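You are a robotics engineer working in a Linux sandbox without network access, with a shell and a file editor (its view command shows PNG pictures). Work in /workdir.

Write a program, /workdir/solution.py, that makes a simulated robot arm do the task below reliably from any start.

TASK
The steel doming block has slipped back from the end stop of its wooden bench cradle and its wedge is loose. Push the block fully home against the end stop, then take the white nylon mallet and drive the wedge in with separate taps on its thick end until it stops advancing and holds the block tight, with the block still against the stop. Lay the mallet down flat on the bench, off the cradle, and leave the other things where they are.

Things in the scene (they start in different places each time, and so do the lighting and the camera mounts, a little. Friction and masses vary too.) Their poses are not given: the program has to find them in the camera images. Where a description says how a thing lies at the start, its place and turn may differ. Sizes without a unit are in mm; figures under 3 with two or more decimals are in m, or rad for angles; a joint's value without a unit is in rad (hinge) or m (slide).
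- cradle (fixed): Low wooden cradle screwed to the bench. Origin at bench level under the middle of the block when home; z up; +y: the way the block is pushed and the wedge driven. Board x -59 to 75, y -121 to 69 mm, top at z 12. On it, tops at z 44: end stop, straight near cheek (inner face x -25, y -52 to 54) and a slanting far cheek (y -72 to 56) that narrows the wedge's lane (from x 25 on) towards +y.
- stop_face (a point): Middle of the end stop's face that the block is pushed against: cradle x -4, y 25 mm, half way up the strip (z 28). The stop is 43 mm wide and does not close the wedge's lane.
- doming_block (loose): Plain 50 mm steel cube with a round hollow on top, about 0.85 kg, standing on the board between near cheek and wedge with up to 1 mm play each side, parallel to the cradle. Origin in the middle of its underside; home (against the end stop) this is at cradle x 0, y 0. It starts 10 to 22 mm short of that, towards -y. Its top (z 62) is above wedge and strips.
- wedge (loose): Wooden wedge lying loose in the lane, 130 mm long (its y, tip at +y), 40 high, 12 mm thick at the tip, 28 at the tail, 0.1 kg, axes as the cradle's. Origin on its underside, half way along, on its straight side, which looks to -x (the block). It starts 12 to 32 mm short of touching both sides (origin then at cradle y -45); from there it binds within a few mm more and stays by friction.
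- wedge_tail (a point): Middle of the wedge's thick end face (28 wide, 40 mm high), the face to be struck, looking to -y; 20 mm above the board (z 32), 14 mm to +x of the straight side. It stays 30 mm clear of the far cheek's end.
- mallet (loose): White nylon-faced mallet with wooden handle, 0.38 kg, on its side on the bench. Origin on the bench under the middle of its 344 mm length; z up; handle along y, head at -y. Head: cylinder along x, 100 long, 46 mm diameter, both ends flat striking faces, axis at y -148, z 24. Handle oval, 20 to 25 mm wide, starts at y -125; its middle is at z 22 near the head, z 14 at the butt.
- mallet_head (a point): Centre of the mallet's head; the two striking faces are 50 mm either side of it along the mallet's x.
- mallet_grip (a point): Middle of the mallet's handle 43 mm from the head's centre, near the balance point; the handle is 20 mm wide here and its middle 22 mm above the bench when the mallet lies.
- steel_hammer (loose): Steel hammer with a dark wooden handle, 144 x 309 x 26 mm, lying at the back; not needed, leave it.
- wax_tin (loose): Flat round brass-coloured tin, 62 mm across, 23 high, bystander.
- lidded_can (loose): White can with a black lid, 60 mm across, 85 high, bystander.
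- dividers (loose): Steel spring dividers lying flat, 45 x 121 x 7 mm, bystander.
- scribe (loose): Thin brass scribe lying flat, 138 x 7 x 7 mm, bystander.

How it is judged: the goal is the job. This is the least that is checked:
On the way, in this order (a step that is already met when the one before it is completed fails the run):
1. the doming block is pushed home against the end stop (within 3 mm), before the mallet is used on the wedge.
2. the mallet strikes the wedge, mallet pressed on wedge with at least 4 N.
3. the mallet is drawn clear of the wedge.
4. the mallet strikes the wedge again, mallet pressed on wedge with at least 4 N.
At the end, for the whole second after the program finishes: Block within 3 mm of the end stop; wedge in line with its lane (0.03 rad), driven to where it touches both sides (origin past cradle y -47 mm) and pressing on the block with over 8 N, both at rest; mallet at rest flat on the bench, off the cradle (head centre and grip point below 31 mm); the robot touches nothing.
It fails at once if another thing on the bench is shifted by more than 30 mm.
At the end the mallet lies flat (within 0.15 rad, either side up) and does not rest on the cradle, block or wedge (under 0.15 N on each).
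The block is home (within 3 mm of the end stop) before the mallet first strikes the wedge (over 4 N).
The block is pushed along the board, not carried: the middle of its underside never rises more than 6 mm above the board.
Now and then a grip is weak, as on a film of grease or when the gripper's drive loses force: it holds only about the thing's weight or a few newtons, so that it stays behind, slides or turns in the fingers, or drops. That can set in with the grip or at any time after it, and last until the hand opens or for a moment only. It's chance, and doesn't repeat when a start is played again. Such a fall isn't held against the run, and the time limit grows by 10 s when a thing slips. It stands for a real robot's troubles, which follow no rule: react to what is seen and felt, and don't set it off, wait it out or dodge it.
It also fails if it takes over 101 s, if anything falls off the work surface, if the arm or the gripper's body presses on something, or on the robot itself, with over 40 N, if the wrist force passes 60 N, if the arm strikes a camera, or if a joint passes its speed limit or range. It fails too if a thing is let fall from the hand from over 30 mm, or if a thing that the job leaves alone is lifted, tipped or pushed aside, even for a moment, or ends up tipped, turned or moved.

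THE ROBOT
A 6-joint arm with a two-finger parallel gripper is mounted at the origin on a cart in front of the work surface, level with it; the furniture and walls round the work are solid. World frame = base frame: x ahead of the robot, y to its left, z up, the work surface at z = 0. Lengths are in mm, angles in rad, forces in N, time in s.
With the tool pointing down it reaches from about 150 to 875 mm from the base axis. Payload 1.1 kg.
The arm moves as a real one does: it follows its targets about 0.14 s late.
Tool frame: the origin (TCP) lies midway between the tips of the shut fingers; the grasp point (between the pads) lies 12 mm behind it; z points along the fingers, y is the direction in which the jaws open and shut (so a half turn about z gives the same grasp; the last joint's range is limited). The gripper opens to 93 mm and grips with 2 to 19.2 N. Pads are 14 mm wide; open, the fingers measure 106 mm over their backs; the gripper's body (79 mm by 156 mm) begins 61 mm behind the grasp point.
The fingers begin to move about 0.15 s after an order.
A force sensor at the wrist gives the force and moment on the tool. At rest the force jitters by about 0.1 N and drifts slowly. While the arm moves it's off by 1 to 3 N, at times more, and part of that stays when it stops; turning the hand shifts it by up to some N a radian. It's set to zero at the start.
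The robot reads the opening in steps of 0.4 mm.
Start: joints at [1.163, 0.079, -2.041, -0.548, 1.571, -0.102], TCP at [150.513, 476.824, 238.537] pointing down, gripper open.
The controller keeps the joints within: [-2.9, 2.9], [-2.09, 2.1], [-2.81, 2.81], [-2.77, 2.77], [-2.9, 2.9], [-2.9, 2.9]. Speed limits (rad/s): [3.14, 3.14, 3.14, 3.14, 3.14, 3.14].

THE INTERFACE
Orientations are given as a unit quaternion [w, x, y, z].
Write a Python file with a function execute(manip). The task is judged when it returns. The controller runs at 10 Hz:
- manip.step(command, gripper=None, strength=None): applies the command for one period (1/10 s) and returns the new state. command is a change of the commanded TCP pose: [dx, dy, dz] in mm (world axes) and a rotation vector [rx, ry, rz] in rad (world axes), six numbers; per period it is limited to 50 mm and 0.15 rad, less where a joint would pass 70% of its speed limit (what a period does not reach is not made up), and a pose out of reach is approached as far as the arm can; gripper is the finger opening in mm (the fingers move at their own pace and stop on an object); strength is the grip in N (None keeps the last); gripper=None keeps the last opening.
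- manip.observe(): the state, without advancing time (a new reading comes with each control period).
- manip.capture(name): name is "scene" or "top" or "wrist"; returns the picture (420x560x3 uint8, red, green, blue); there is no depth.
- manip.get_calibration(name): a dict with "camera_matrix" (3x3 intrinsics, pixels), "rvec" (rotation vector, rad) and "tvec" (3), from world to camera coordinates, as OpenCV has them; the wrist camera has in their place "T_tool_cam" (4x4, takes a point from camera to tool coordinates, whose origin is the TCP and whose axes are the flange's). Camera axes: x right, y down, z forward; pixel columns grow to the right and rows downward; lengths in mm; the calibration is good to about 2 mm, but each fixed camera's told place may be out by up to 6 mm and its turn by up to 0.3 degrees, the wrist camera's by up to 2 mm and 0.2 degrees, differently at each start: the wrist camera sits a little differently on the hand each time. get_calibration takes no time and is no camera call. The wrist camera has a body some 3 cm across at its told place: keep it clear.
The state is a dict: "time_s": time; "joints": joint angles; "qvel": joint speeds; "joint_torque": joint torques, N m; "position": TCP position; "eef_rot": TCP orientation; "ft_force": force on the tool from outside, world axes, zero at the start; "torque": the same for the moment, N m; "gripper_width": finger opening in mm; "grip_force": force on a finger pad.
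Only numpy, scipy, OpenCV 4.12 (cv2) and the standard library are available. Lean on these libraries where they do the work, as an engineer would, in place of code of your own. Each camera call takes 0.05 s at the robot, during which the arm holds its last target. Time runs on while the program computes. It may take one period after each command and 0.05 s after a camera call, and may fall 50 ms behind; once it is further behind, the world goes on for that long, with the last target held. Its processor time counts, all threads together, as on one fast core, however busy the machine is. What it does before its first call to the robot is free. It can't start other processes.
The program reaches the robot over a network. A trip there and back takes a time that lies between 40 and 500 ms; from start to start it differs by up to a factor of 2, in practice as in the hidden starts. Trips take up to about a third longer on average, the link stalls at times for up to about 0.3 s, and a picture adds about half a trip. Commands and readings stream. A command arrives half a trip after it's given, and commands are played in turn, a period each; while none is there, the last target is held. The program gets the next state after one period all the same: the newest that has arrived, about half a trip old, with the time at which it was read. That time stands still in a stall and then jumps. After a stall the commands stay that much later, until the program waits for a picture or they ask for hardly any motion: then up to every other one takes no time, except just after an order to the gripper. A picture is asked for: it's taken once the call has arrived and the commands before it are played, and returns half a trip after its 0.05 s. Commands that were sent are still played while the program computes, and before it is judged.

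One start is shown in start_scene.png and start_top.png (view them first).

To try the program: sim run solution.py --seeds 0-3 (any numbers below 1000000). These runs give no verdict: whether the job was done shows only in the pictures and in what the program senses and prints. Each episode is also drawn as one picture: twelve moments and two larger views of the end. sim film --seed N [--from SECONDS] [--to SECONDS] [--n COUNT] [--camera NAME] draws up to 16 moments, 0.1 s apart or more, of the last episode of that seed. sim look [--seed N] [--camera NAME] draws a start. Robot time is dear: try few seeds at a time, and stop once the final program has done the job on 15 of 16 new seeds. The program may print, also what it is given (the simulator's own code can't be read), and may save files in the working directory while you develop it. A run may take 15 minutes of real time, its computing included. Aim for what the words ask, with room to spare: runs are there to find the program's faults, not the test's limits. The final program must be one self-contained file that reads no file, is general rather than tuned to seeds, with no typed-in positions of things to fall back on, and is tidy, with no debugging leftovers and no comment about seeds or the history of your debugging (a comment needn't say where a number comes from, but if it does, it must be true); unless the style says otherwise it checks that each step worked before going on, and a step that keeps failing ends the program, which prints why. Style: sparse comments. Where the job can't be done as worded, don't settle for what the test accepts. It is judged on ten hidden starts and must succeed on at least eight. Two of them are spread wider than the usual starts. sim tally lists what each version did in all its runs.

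View /workdir/start_scene.png

View /workdir/start_top.png

```bash
cd /workdir; ls -la; sim --help; sim run --help; sim film --help; sim look --help; nproc; python3 -c "import cv2,scipy,numpy;print(cv2.__version__,scipy.__version__,numpy.__version__)"
```

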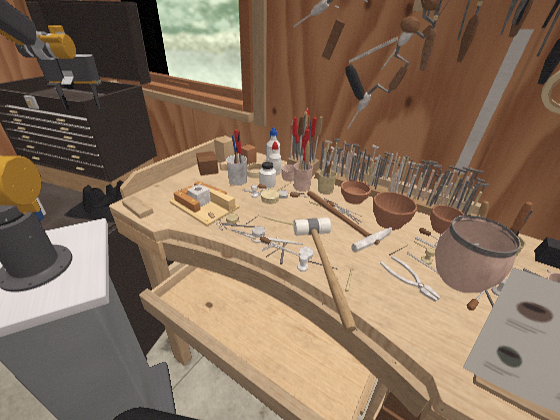

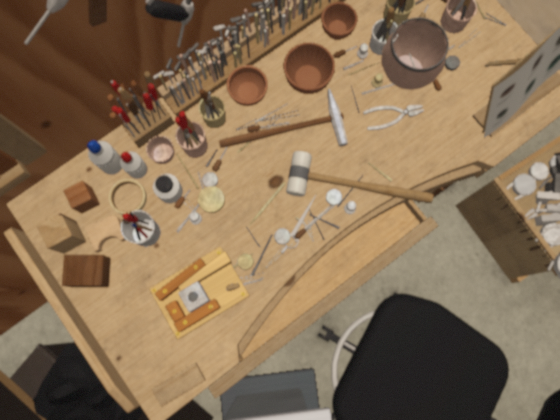

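```text
total 756
drwxr-xr-x  3 agent agent   4096 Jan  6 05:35 .
drwxr-xr-x 23 root  root    4096 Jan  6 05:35 ..
drwxr-xr-x  2 agent agent   4096 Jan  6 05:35 pics
-rw-r--r--  1 agent agent 422450 Jan  1  1970 start_scene.png
-rw-r--r--  1 agent agent 332625 Jan  1  1970 start_top.png
usage: sim [-h] {run,look,film,tally} ...

positional arguments:
  {run,look,film,tally}

options:
  -h, --help            show this help message and exit
usage: sim run [-h] [--seeds SEEDS] [--film] program

positional arguments:
  program

options:
  -h, --help     show this help message and exit
  --seeds SEEDS
  --film
usage: sim film [-h] [--seed SEED] [--from START] [--to STOP] [--n N]
                [--camera CAMERA]

options:
  -h, --help       show this help message and exit
  --seed SEED
  --from START
  --to STOP
  --n N
  --camera CAMERA
usage: sim look [-h] [--seed SEED] [--camera CAMERA]

options:
  -h, --help       show this help message and exit
  --seed SEED
  --camera CAMERA
4
4.12.0 1.16.1 2.3.5
```

```bash
cd /workdir; mkdir -p d; cat > probe.py <<'E'
import numpy as np, cv2, pickle, time, os
def execute(m):
    d={}
    for n in ("scene","top","wrist"):
        d[n]=m.capture(n); d[n+'_cal']=m.get_calibration(n)
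        print(m.observe()['time_s'])
    d['s']=m.observe()
    k=len([f for f in os.listdir('d') if f.startswith('st')])
    pickle.dump(d,open('d/st%d.pkl'%k,'wb'))
    if k==0:
        for n in d:
            if n.endswith('cal') or n=='s': print(n,d[n])
E
sim run probe.py --seeds 0; ls d pics; sim tally
```

```text
seed 0: ran (2.33 s)
  peaks (forces smoothed over 0.04 s; joint_speed as a share of its limit): {'wrist_N': 0.03, 'joint_speed': 0.0}
  printed:
    0.2417
    0.5917
    0.9333
    scene_cal {'camera_matrix': array([[289.55153895,   0.        , 275.5228829 ],
           [  0.        , 289.55153895, 209.16616793],
           [  0.        ,   0.        ,   1.        ]]), 'rvec': array([ 2.11614665, -0.54632181,  0.2501376 ]), 'tvec': array([-568.300263  ,  168.28034928,  712.7317082 ])}
    top_cal {'camera_matrix': array([[571.82242034,   0.        , 277.42609031],
           [  0.        , 571.82242034, 202.84622237],
           [  0.        ,   0.        ,   1.        ]]), 'rvec': array([ 2.10830651, -2.11752994,  0.22118506]), 'tvec': array([ -62.57015012,  620.2175366 , 1237.85174416])}
    wrist_cal {'camera_matrix': array([[375.5265021 ,   0.        , 278.50794488],
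           [  0.        , 375.5265021 , 209.84087886],
           [  0.        ,   0.        ,   1.        ]]), 'T_tool_cam': array([[-2.78504739e-04, -9.50376965e-01, -3.11100541e-01,
             8.36592674e+01],
           [ 9.99999910e-01, -3.64111412e-04,  2.17095042e-04,
            -2.17832625e+01],
           [-3.19597384e-04, -3.11100453e-01,  9.50376981e-01,
            -1.43605670e+02],
           [ 0.00000000e+00,  0.00000000e+00,  0.00000000e+00,
             1.00000000e+00]])}
    s {'time_s': 0.9333, 'joints': array([ 1.16272282,  0.07865776, -2.0405668 , -0.54765745,  1.57079662,
           -0.10231431]), 'qvel': array([-0.00010674, -0.00076143, -0.00249282, -0.00197145,  0.00065521,
           -0.00197164]), 'joint_torque': array([-4.50247346e-03, -1.25080844e+01,  9.67349104e+00, -1.65231653e+00,
           -2.39249178e-03,  6.58029399e-03]), 'position': array([150.42514208, 476.64678129, 238.40202377]), 'eef_rot': array([ 1.94770453e-04,  8.06541087e-01,  5.91177914e-01, -3.32554417e-04]), 'ft_force': array([-0.02526411,  0.06583668, -0.20090654]), 'torque': array([ 0.00313409, -0.0102157 , -0.00084787]), 'grip_force': 0.0, 'gripper_width': 92.96399999999998}
1 run
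d:
st0.pkl

pics:
version 1, probe.py: 1 runs, on seeds 0; peak wrist force 0 N, highest fall 0 mm, largest shift of a thing to be left alone 0 mm
The program as it stands hasn't run.
```

```bash
cd /workdir; ls d pics; for s in 1 2 3; do sim look --seed $s --camera top; done; sim look --seed 1; ls pics
```

```text
d:
st0.pkl

pics:
picture: /workdir/pics/look_1.png
picture: /workdir/pics/look_2.png
picture: /workdir/pics/look_3.png
picture: /workdir/pics/look_4.png
look_1.png
look_2.png
look_3.png
look_4.png
```

View /workdir/pics/look_1.png

View /workdir/pics/look_2.png

View /workdir/pics/look_4.png

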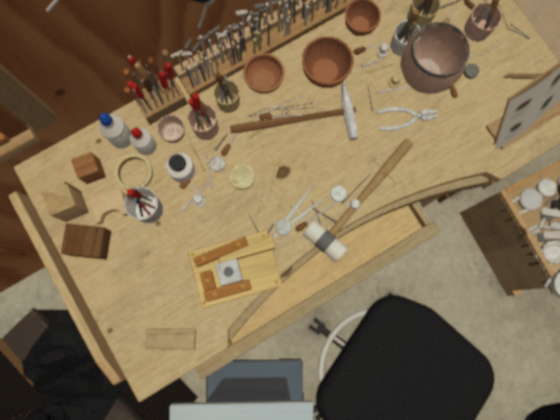

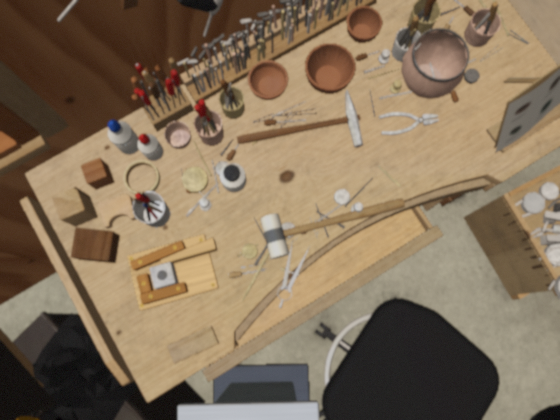

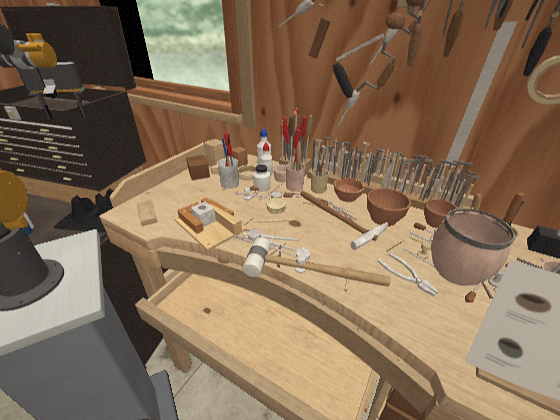

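```bash
cd /workdir; mkdir -p lk; for s in $(seq 0 23); do p=$(sim look --seed $s --camera top | awk '{print $2}'); mv $p lk/top$s.png; done
python3 -c "
import cv2,numpy as np
for b in (0,12):
    ims=[cv2.resize(cv2.imread('lk/top%d.png'%s)[80:380,80:480],None,fx=1.25,fy=1.25) for s in range(b,b+12)]
    for i,m in enumerate(ims): cv2.putText(m,str(i+b),(5,25),0,.8,(0,255,0),2)
    cv2.imwrite('m%d.png'%b,np.vstack([np.hstack(ims[i*3:i*3+3]) for i in range(4)]))
import pickle
d=pickle.load(open('d/st0.pkl','rb'))
def rect(n,z=0):
    c=d[n+'_cal']
    Y,X=np.meshgrid(np.arange(500,-600,-1.),np.arange(1050,100,-1.))
    P=np.stack([X,Y,X*0+z],-1).reshape(-1,3)
    R=cv2.Rodrigues(c['rvec'])[0]; print(n,-R.T@c['tvec'])
    q=(P@R.T+c['tvec'])@c['camera_matrix'].T; q=(q[:,:2]/q[:,2:]).reshape(*X.shape,2).astype('f4')
    im=cv2.remap(d[n][...,::-1].copy(),q,None,cv2.INTER_CUBIC)
    for x in range(200,1050,100): cv2.line(im,(0,1050-x),(1100,1050-x),(255,255,0),1); cv2.putText(im,str(x),(0,1050-x),0,.5,(0,255,0),1)
    for y in range(-500,500,100): cv2.line(im,(500-y,0),(500-y,1000),(255,255,0),1); cv2.putText(im,str(y),(500-y,15),0,.5,(0,255,0),1)
    return im
cv2.imwrite('r.png',rect('top')); rect('scene'); cv2.imwrite('w.png',d['wrist'][...,::-1])
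"
```

View /workdir/m0.png

View /workdir/m12.png

View /workdir/r.png

```text
top [ 352.10146031  -62.78324888 1339.00880588]
scene [ 282.377188   -707.82397054  527.74833319]
```

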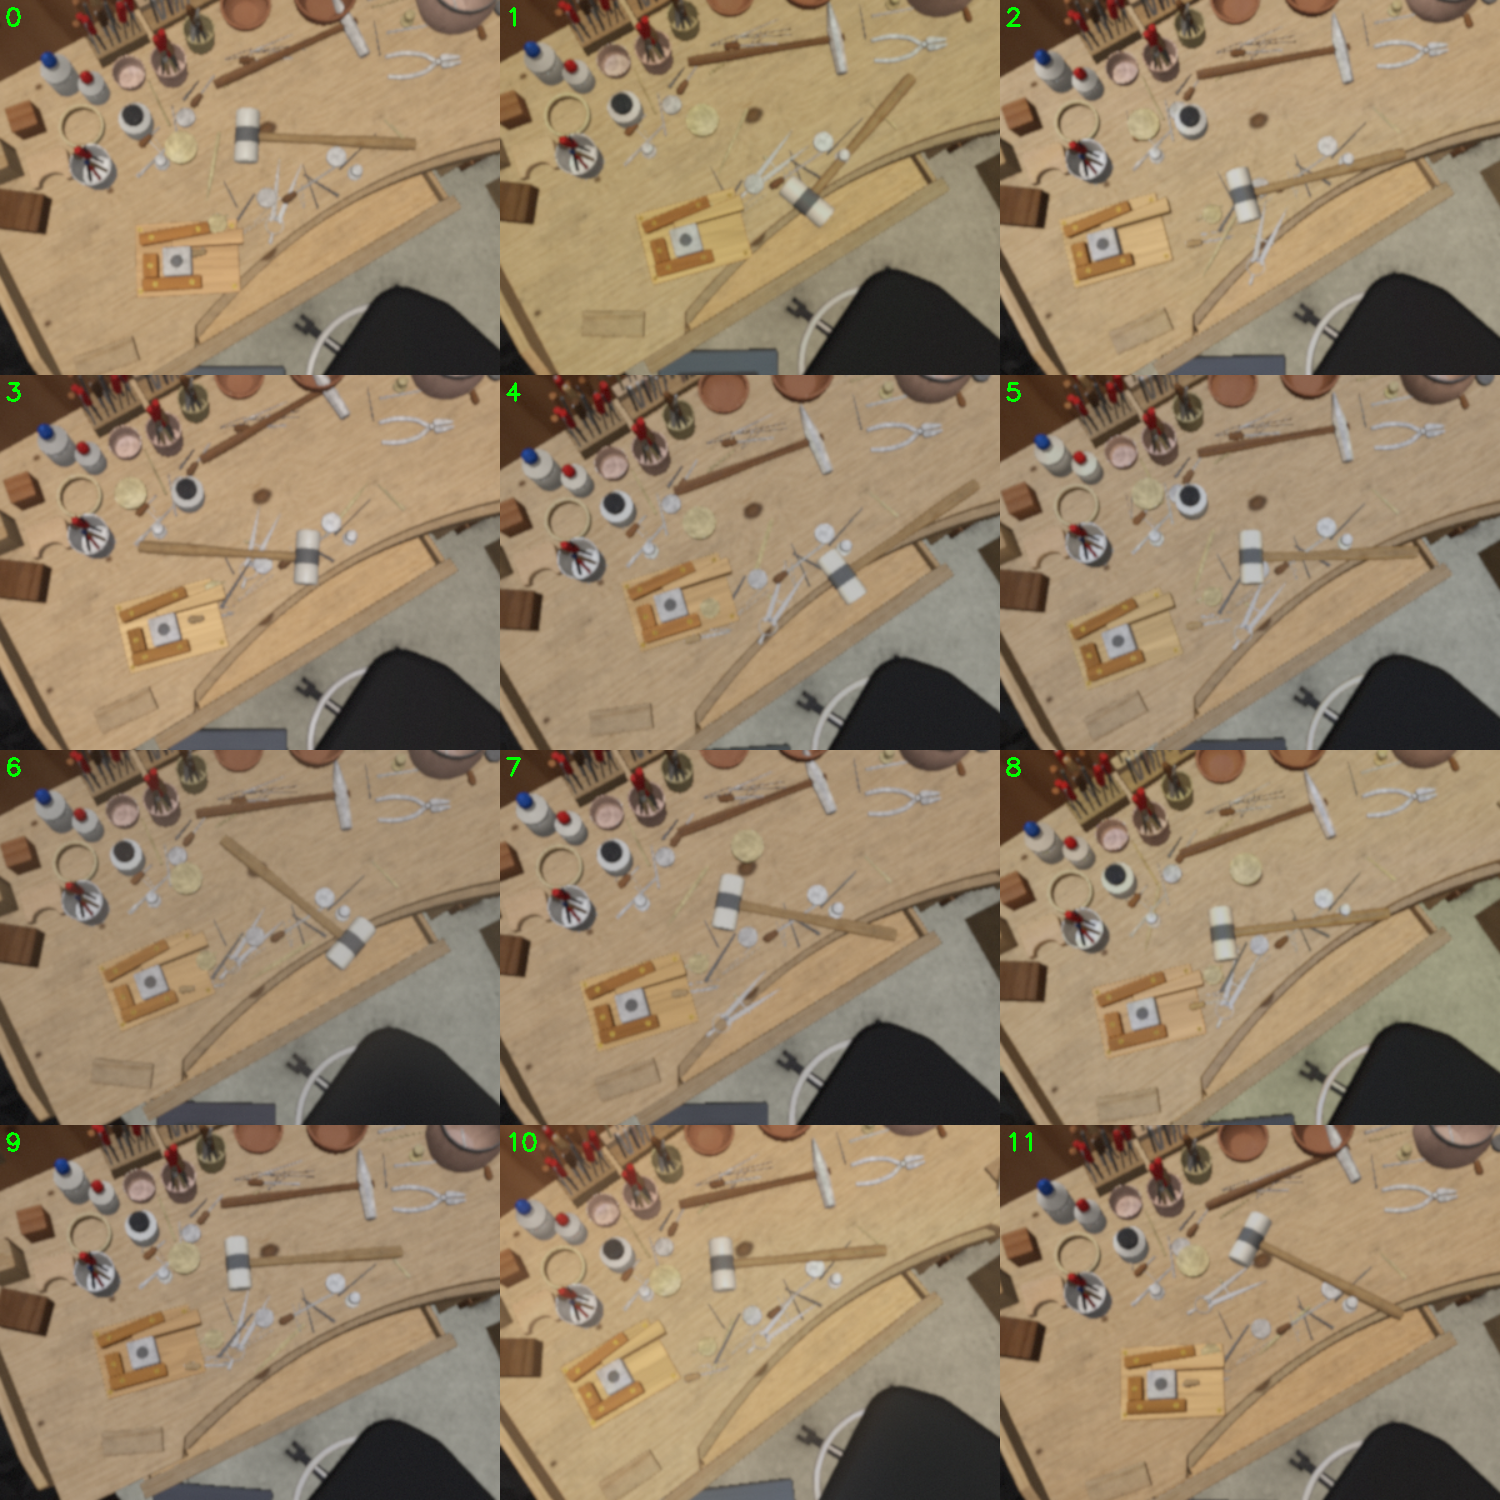

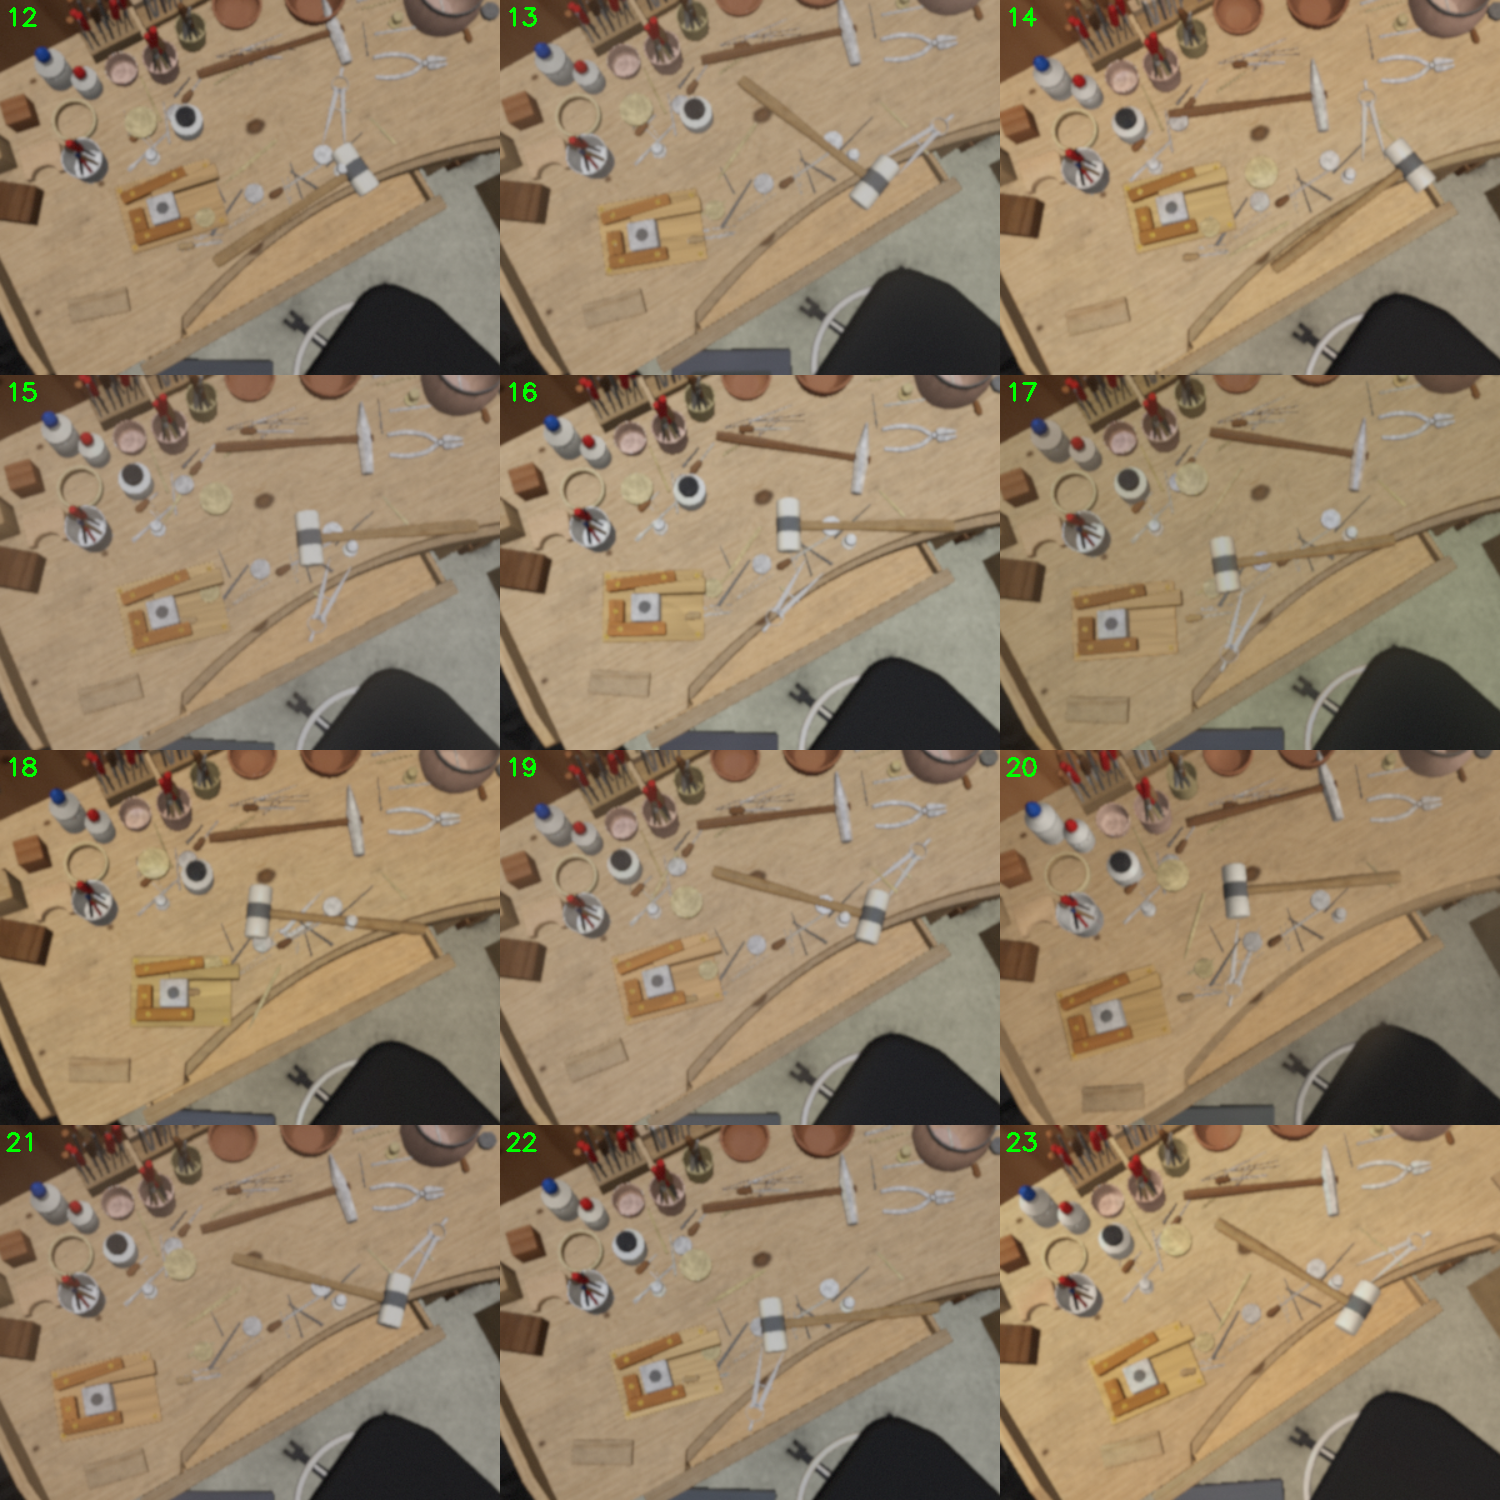

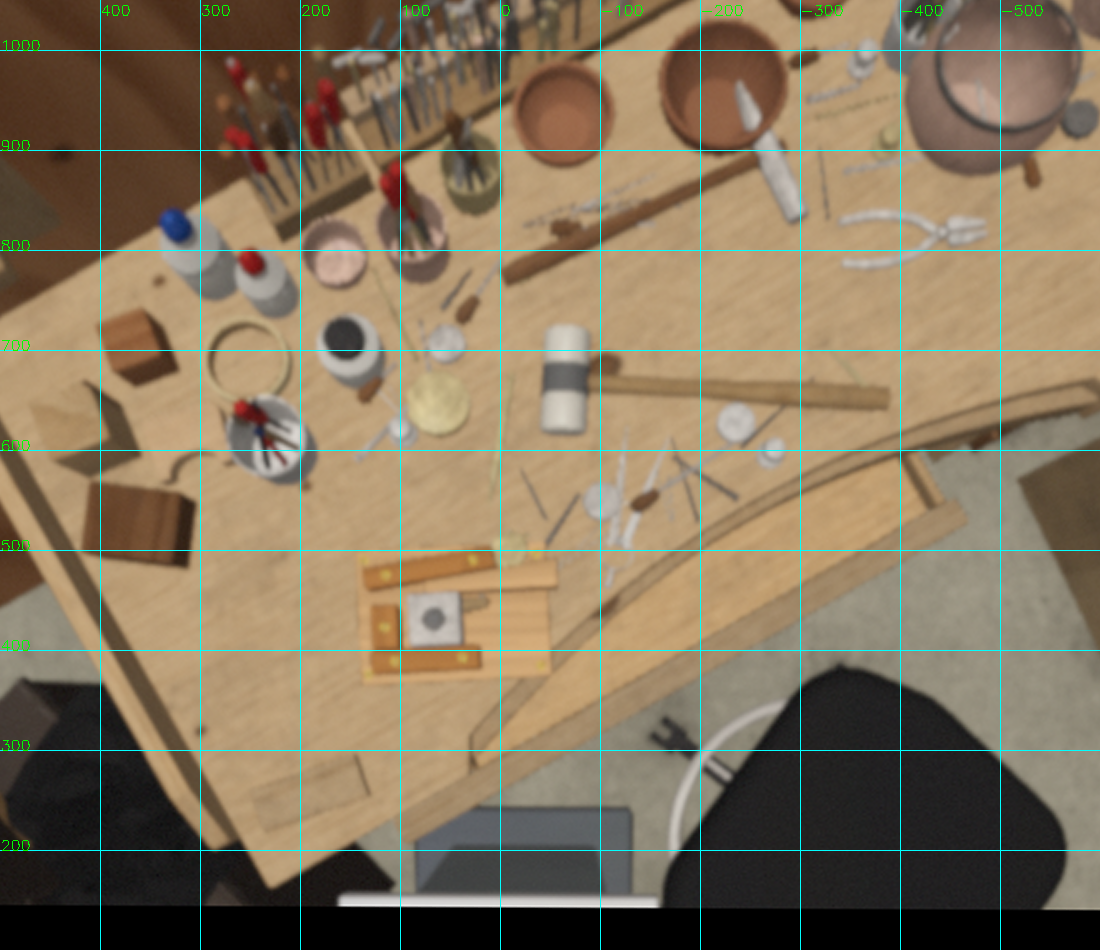

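```bash
cd /workdir; cat > probe.py <<'E'
import numpy as np, cv2, pickle
from scipy.spatial.transform import Rotation as Rot
def down(y): return Rot.from_euler('z',y)*Rot.from_euler('x',np.pi)
def execute(m):
    s=m.observe(); st={'p':s['position'].copy(),'R':Rot.from_quat(s['eef_rot'],scalar_first=True)}
    log=[];pics=[]
    def step(c,g=None,f=None):
        s=m.step(c,g,f); st['p']=st['p']+c[:3]; st['R']=Rot.from_rotvec(c[3:])*st['R']; log.append((st['p'].copy(),s)); return s
    def wait(n,g=None,f=None):
        for i in range(n): s=step(np.zeros(6),g,f)
        return s
    def go(p,y,g=None):
        d=np.array(p)-st['p']; r=(down(y)*st['R'].inv()).as_rotvec()
        n=int(max(np.linalg.norm(d)/22,np.linalg.norm(r)/.085,4))+1
        for w in np.diff(.5-.5*np.cos(np.linspace(0,np.pi,n+1))): step(np.r_[d*w,r*w],g)
        s=wait(6); print('at',s['time_s'],(s['position']-st['p']).round(2),s['ft_force'].round(2),s['torque'].round(3),s['joints'].round(2),s['gripper_width'],s['grip_force'])
    def pic():
        im=m.capture('wrist'); pics.append((im,m.observe(),m.get_calibration('wrist'))); cv2.imwrite('d/w%d.png'%len(pics),im[...,::-1])
    go([400,50,238],0); go([410,30,130],0); pic()
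    go([430,0,90],0,0); pic()
    go([430,10,28],0); pic()
    f0=m.observe()['ft_force']
    for i in range(100):
        s=step(np.array([0,.5,0,0,0,0])); f=s['ft_force']-f0
        print(s['time_s'],st['p'][1].round(1),s['position'].round(1),f.round(1))
        if f[1]<-10: break
    for i in range(6):
        s=wait(1); print(s['time_s'],st['p'][1].round(1),s['position'].round(1),(s['ft_force']-f0).round(1))
    go([430,30,28],0); go([410,30,130],0); pic()
    go([660,-100,150],1.5,60); pic()
    go([663,-109,70],1.5); pic()
    pickle.dump((log,pics),open('d/p1.pkl','wb'))
E
sim run probe.py --seeds 0; python3 -c "
import cv2,numpy as np
i=[cv2.imread('d/w%d.png'%k) for k in range(1,7)]
cv2.imwrite('w.png',cv2.resize(np.vstack([np.hstack(i[k:k+2]) for k in (0,2,4)]),None,fx=1.4,fy=1.4,interpolation=cv2.INTER_CUBIC))"
```

View /workdir/w.png

```text
seed 0: ran (22.5 s)
  peaks (forces smoothed over 0.04 s; joint_speed as a share of its limit): {'wrist_N': 16.25, 'joint_speed': 0.46}
  printed:
    at 2.8 [-0.13  0.48  0.29] [ 5.39 -5.5  -0.16] [-0.198 -0.185 -0.062] [-0.   -0.18 -2.28 -0.54  1.57 -0.  ] 92.96399999999998 0.0
    at 4.0083 [0.6  0.19 1.02] [ 5.24 -5.36 -0.02] [-0.194 -0.184 -0.062] [-0.05  0.1  -2.41 -0.94  1.57 -0.05] 92.96399999999998 0.0
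    at 5.4667 [-0.02  0.24  0.44] [ 5.11 -5.48  0.01] [-0.195 -0.18  -0.06 ] [-0.12  0.27 -2.39 -1.09  1.57 -0.12] 0.381 0.0
    at 6.9167 [ 0.65 -0.16  0.87] [ 4.95 -5.5   0.03] [-0.194 -0.182 -0.065] [-0.1   0.48 -2.4  -1.31  1.57 -0.1 ] 0.381 0.0
    7.375 10.5 [430.1  10.2  28.3] [ 0.6 -0.1  0. ]
    7.475 11.0 [430.1  10.2  28.3] [ 0.3 -0.1 -0. ]
    7.5833 11.5 [430.1  10.2  28.3] [ 0.5 -0.1  0.1]
    7.675 12.0 [430.1  10.5  28.2] [ 0.2 -0.1  0.1]
    7.7833 12.5 [430.1  11.   28.2] [ 0.5  0.1 -0.2]
    7.875 13.0 [430.   11.5  28.2] [ 0.4  0.1 -0. ]
    7.9667 13.5 [430.   12.   28.2] [ 0.3 -0.2  0. ]
    8.0667 14.0 [430.   12.5  28.2] [0.3 0.  0.1]
    8.1833 14.5 [430.   13.   28.2] [ 0.4 -0.1  0.1]
    8.275 15.0 [430.   13.5  28.2] [ 0.5 -0.1  0. ]
    8.3833 15.5 [430.   14.   28.2] [ 0.2 -0.2  0.3]
    8.475 16.0 [429.9  14.5  28.2] [ 0.2 -0.3  0.3]
    8.575 16.5 [429.9  14.9  28.2] [ 0.3 -0.3 -0. ]
    8.675 17.0 [429.9  15.4  28.2] [ 0.3 -0.4 -0.1]
    8.7833 17.5 [429.9  16.   28.2] [ 0.6 -0.1  0. ]
    8.8833 18.0 [429.9  16.5  28.2] [ 0.2 -0.2 -0.1]
    8.975 18.5 [429.8  16.9  28.1] [ 0.3 -0.6  0.2]
    9.0833 19.0 [429.7  17.5  28.1] [-0.  -0.4  0.2]
    9.1833 19.5 [429.7  18.   28.1] [ 0.2 -0.4  0.2]
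    9.2833 20.0 [429.8  18.5  28.1] [ 0.3 -0.3  0.2]
    9.375 20.5 [430.   18.9  28.2] [ 0.4 -0.2  0.2]
    9.45 21.0 [430.   19.3  28.2] [ 0.3 -0.3  0.1]
    9.575 21.5 [430.   19.9  28.2] [ 0.4 -0.3 -0. ]
    9.675 22.0 [430.1  20.4  28.2] [ 0.3 -0.6  0.2]
    9.775 22.5 [430.1  20.8  28.2] [ 0.2 -0.4  0.2]
    9.875 23.0 [430.1  21.3  28.2] [ 0.2 -0.3  0.1]
    9.975 23.5 [430.1  21.8  28.2] [-0.  -0.3  0.1]
    10.075 24.0 [430.1  22.3  28.2] [ 0.1 -0.3  0.2]
    10.175 24.5 [430.1  22.8  28.2] [ 0.3 -0.2  0.2]
    10.2833 25.0 [430.   23.3  28.2] [ 0.4 -0.3  0.1]
    10.3833 25.5 [430.1  23.8  28.2] [ 0.2 -0.4  0.1]
    10.475 26.0 [430.1  24.3  28.2] [ 0.4 -0.4  0.3]
    10.575 26.5 [430.1  24.8  28.2] [ 0.2 -0.4  0.3]
    10.6667 27.0 [430.1  25.2  28.2] [ 0.5 -0.4  0.4]
    10.7833 27.5 [430.1  25.8  28.2] [ 0.1 -0.6  0.2]
    10.875 28.0 [430.1  26.3  28.2] [ 0.3 -0.3  0.2]
    10.9667 28.5 [430.1  26.6  28.2] [ 0.3 -1.4  0.2]
    11.075 29.0 [430.1  26.8  28.2] [ 0.2 -1.9 -0.1]
    11.1667 29.5 [430.1  27.3  28.2] [-0.  -1.8 -0. ]
    11.2667 30.0 [430.1  27.9  28.2] [ 0.2 -1.9  0.1]
    11.3833 30.5 [430.1  28.6  28.2] [ 0.1 -2.1 -0.1]
    11.475 31.0 [430.1  29.2  28.2] [ 0.3 -1.9 -0.4]
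    11.575 31.5 [430.1  29.7  28.2] [ 0.3 -1.9  0.1]
    11.6833 32.0 [430.1  30.2  28.2] [ 0.4 -2.   0.3]
    11.7833 32.5 [430.1  30.8  28.2] [ 0.6 -2.   0.1]
    11.8667 33.0 [430.1  31.2  28.2] [ 0.1 -2.1  0.1]
    11.975 33.5 [430.1  31.8  28.2] [ 0.5 -2.2 -0.1]
    12.075 34.0 [430.1  32.2  28.2] [ 0.5 -1.7 -0. ]
    12.175 34.5 [430.   32.7  28.2] [ 0.5 -2.  -0. ]
    12.275 35.0 [430.1  33.2  28.2] [ 0.4 -1.8 -0.1]
    12.375 35.5 [430.   33.7  28.2] [ 0.1 -1.7 -0.1]
    12.475 36.0 [430.1  34.2  28.2] [-0.  -1.7  0.4]
    12.575 36.5 [430.1  34.7  28.2] [ 0.3 -1.8  0.3]
    12.6667 37.0 [430.   35.2  28.2] [-0.1 -2.1  0.2]
    12.7667 37.5 [430.   35.7  28.2] [ 0.2 -2.   0.3]
    12.8833 38.0 [430.1  36.3  28.2] [ 0.2 -1.8  0.3]
    12.975 38.5 [430.1  36.7  28.2] [ 0.4 -2.   0.3]
    13.0667 39.0 [430.1  37.2  28.2] [ 0.5 -1.8  0.2]
    13.1833 39.5 [430.1  37.6  28.2] [ 0.  -3.5  0.4]
    13.275 40.0 [430.1  37.6  28.2] [-0.3 -5.1  0.5]
    13.3667 40.5 [430.1  37.6  28.3] [-0.7 -6.6  1.3]
    13.475 41.0 [430.   37.6  28.3] [-1.2 -8.2  1.8]
    13.575 41.5 [430.   37.6  28.3] [-1.4 -9.6  2.1]
    13.675 42.0 [430.   37.6  28.3] [ -1.7 -10.8   2.7]
    13.775 42.0 [430.   37.6  28.3] [ -2.1 -12.3   3.2]
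    13.875 42.0 [430.   37.6  28.3] [ -2.4 -13.6   3.6]
    13.975 42.0 [430.   37.6  28.3] [ -2.9 -15.    4.3]
    14.075 42.0 [430.   37.6  28.3] [ -2.7 -15.6   4.2]
    14.1667 42.0 [430.   37.6  28.4] [ -2.9 -15.5   4.3]
    14.2833 42.0 [430.   37.6  28.4] [ -3.  -15.6   4.3]
    at 15.375 [0.09 0.53 0.03] [ 5.26 -5.6   0.02] [-0.199 -0.182 -0.061] [-0.05  0.49 -2.4  -1.31  1.57 -0.05] 0.381 0.0
    at 16.4 [-0.53  0.24 -0.89] [ 4.75 -5.79  0.01] [-0.203 -0.179 -0.061] [-0.05  0.11 -2.41 -0.95  1.57 -0.05] 0.381 0.0
    at 19.2667 [-0.03  0.19  0.54] [-1.7   0.25 -0.07] [0.007 0.058 0.005] [-0.23  0.58 -1.62 -0.63  1.57 -1.73] 59.81699999999999 0.0
    at 20.7333 [0.47 0.07 1.03] [-1.51  0.41 -0.06] [0.008 0.046 0.007] [-0.24  0.72 -1.64 -0.79  1.57 -1.74] 59.81699999999999 0.0
seed 0 drawn, picture: /workdir/pics/film_2_0.png
1 run
```

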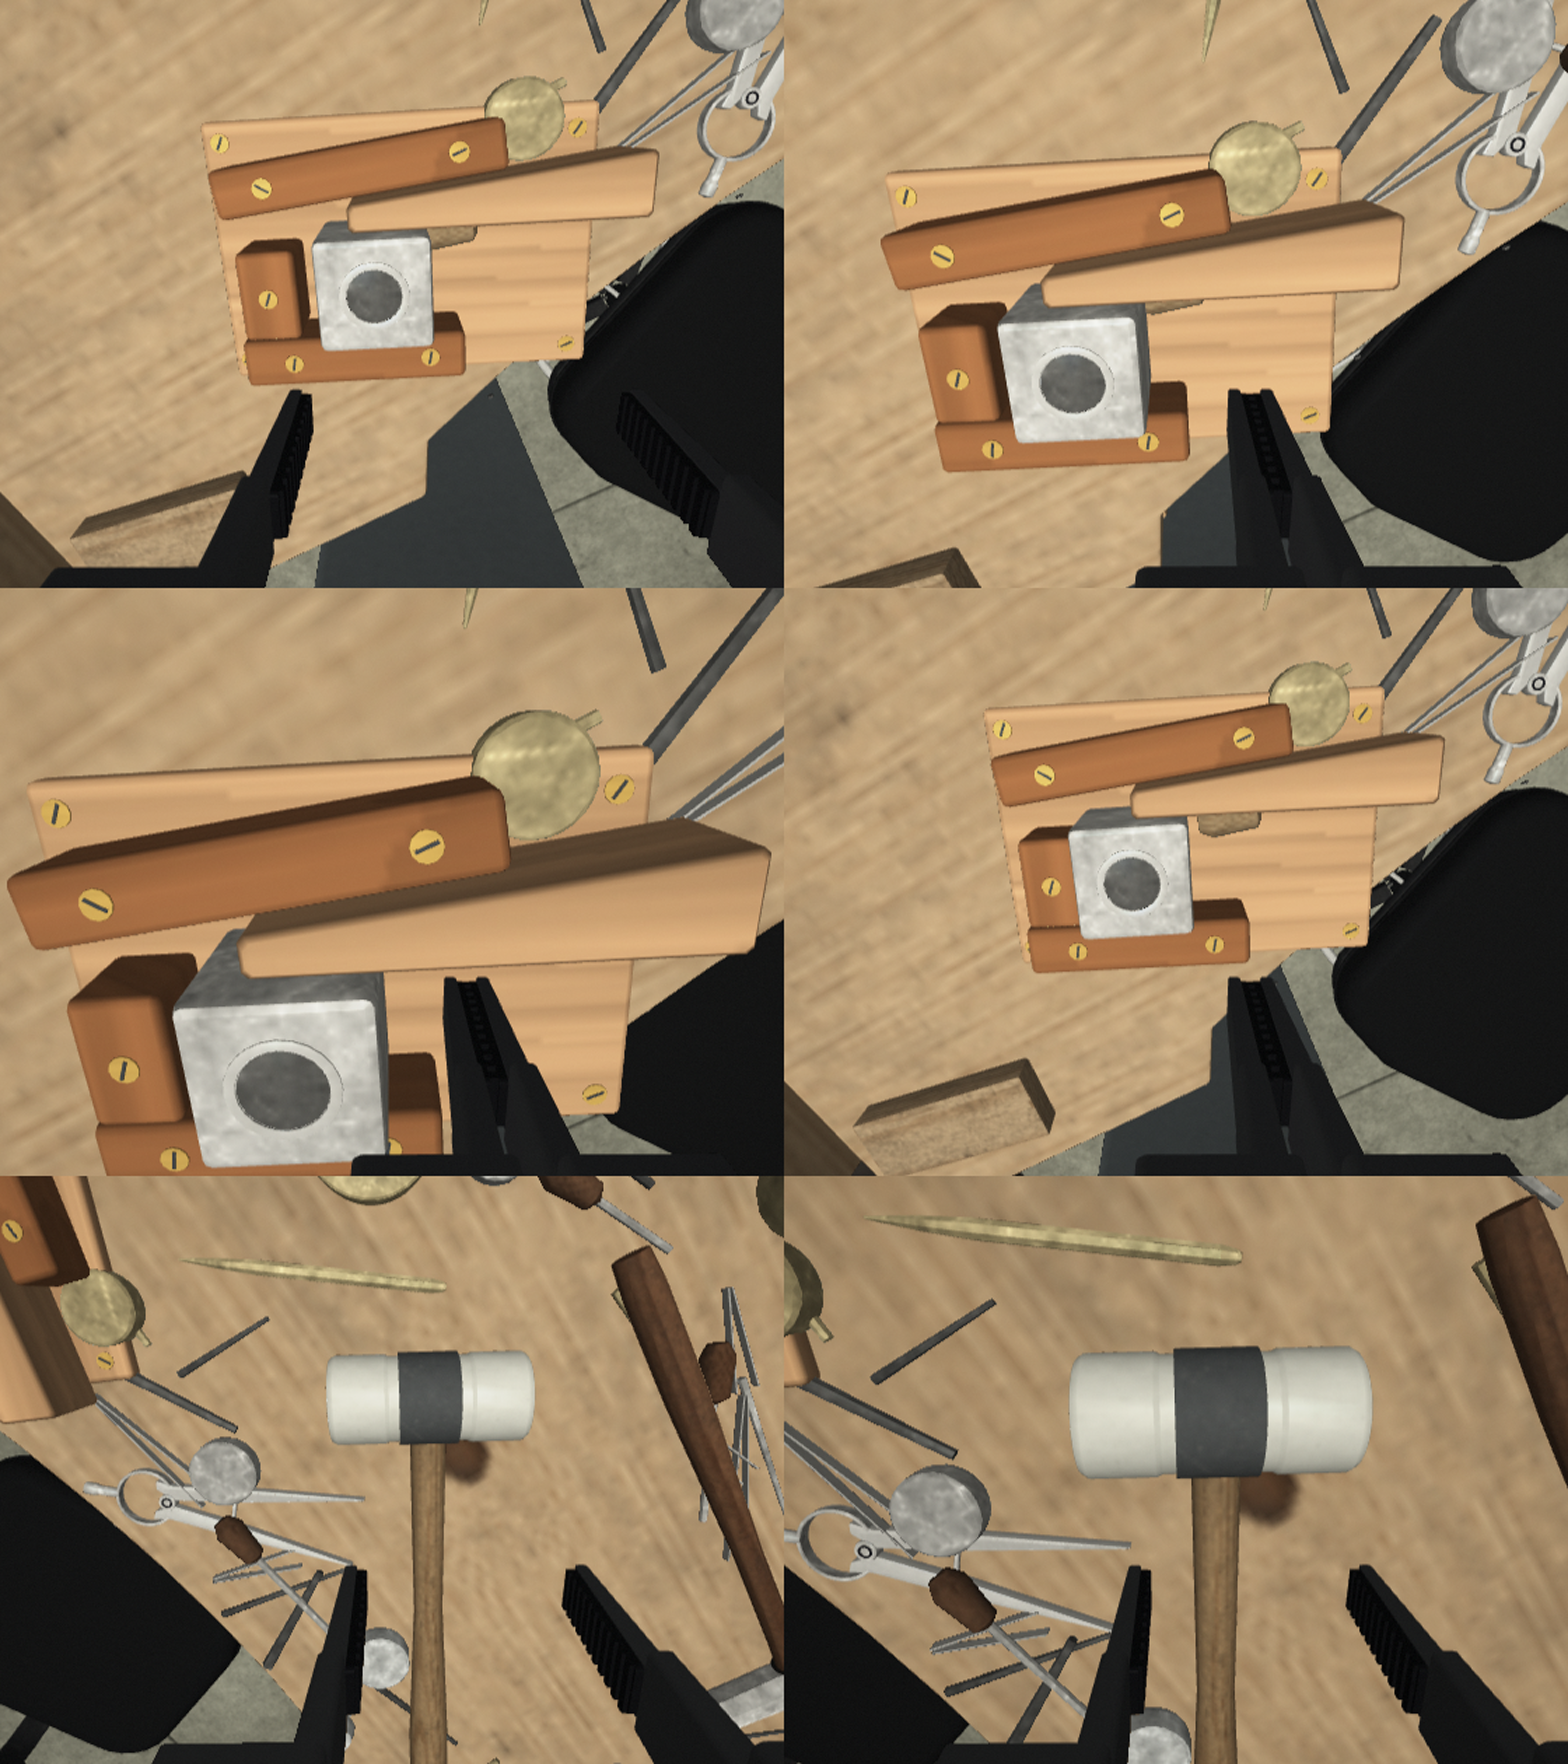

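```bash
cd /workdir; cat > g.py <<'E'
import numpy as np, cv2, pickle
from scipy.spatial.transform import Rotation as Rot
log,pics=pickle.load(open('d/p1.pkl','rb'))
def cam(p):
    im,s,c=p; T=np.eye(4); T[:3,:3]=Rot.from_quat(s['eef_rot'],scalar_first=True).as_matrix(); T[:3,3]=s['position']; T=T@c['T_tool_cam']; return T,c['camera_matrix']
def rect(p,z,xs,ys):
    T,K=cam(p); Y,X=np.meshgrid(ys,xs); P=np.stack([X,Y,X*0+z],-1); q=((P-T[:3,3])@T[:3,:3])@K.T
    return cv2.remap(p[0][...,::-1].copy(),(q[...,:2]/q[...,2:]).astype('f4'),None,cv2.INTER_CUBIC)
def back(p,uv,z):
    T,K=cam(p); d=T[:3,:3]@np.linalg.solve(K,np.r_[uv,1]); return T[:3,3]+d*(z-T[2,3])/d[2]
for k in (0,1,2,3):
    p=pics[k]; im=p[0].astype('f4'); r,g,b=im.transpose(2,0,1)
    y=(g-b)/(r+1)
    n,l,st,c=cv2.connectedComponentsWithStats(cv2.morphologyEx(((y>.33)&(r>100)).astype('u1'),cv2.MORPH_CLOSE,np.ones((5,5))))
    print(k,[(tuple(back(p,c[i],44.5)[:2].round(1).tolist()),int(st[i,4])) for i in range(1,n) if st[i,4]>30])
im=pics[0][0]
for n,(u,v) in dict(screw=(325,105),strip=(260,120),wedge=(400,135),wside=(400,112),board=(380,200),bench=(100,100),block=(235,185),hollow=(267,212),disc=(375,80)).items(): print(n,im[v,u])
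xs=np.arange(520,360,-.25);ys=np.arange(160,-80,-.25)
o=[]
for z in (44,62):
    a=rect(pics[3],z,xs,ys)
    for x in range(370,520,10): cv2.line(a,(0,(520-x)*4),(12,(520-x)*4),(255,0,0)); cv2.putText(a,str(x),(12,(520-x)*4+4),0,.4,(255,0,0))
    for y in range(-70,160,10): cv2.line(a,((160-y)*4,0),((160-y)*4,12),(255,0,0)); cv2.putText(a,str(y),((160-y)*4-8,24),0,.4,(255,0,0))
    o.append(a)
cv2.imwrite('r.png',np.vstack(o))
a=rect(pics[3],62,xs,ys).astype('f4'); m=((a[...,0]/(a[...,2]+1)>.85)&(a[...,2]>150)).astype('u1')
c=max(cv2.findContours(m,0,1)[0],key=cv2.contourArea); (u,v),wh,an=cv2.minAreaRect(c); print(520-v/4,160-u/4,np.array(wh)/4,an)
E
python3 g.py
```

View /workdir/r.png

```text
0 [((491.9, -26.0), 140), ((485.5, 123.8), 139), ((482.0, 22.8), 185), ((466.7, 107.6), 174), ((416.2, 108.4), 141), ((394.3, -31.2), 93), ((387.3, 32.9), 127), ((383.6, 98.0), 126)]
1 [((494.7, -28.4), 178), ((488.5, 117.9), 178), ((481.9, 22.9), 245), ((466.5, 107.9), 229), ((416.0, 108.7), 180), ((399.5, -33.5), 114), ((386.9, 32.8), 156), ((383.2, 98.2), 158)]
2 [((495.7, -23.4), 342), ((489.8, 113.8), 323), ((481.4, 22.8), 499), ((466.0, 108.1), 458), ((415.1, 108.9), 336), ((406.4, -28.1), 192), ((386.9, 30.5), 87), ((382.3, 98.4), 272)]
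3 [((492.3, -26.3), 144), ((485.9, 123.9), 142), ((482.5, 22.7), 187), ((467.1, 107.7), 173), ((416.5, 108.5), 144), ((394.5, -31.5), 98), ((387.3, 32.8), 128), ((383.7, 98.1), 129)]
screw [231 195 103]
strip [183 121  75]
wedge [213 169 121]
wside [89 69 48]
board [204 160 114]
bench [196 168 128]
block [203 201 192]
hollow [108 107 100]
disc [182 166 121]
424.0494155883789 69.86734008789062 [48.58699799 48.72257996] 86.26860046386719
```

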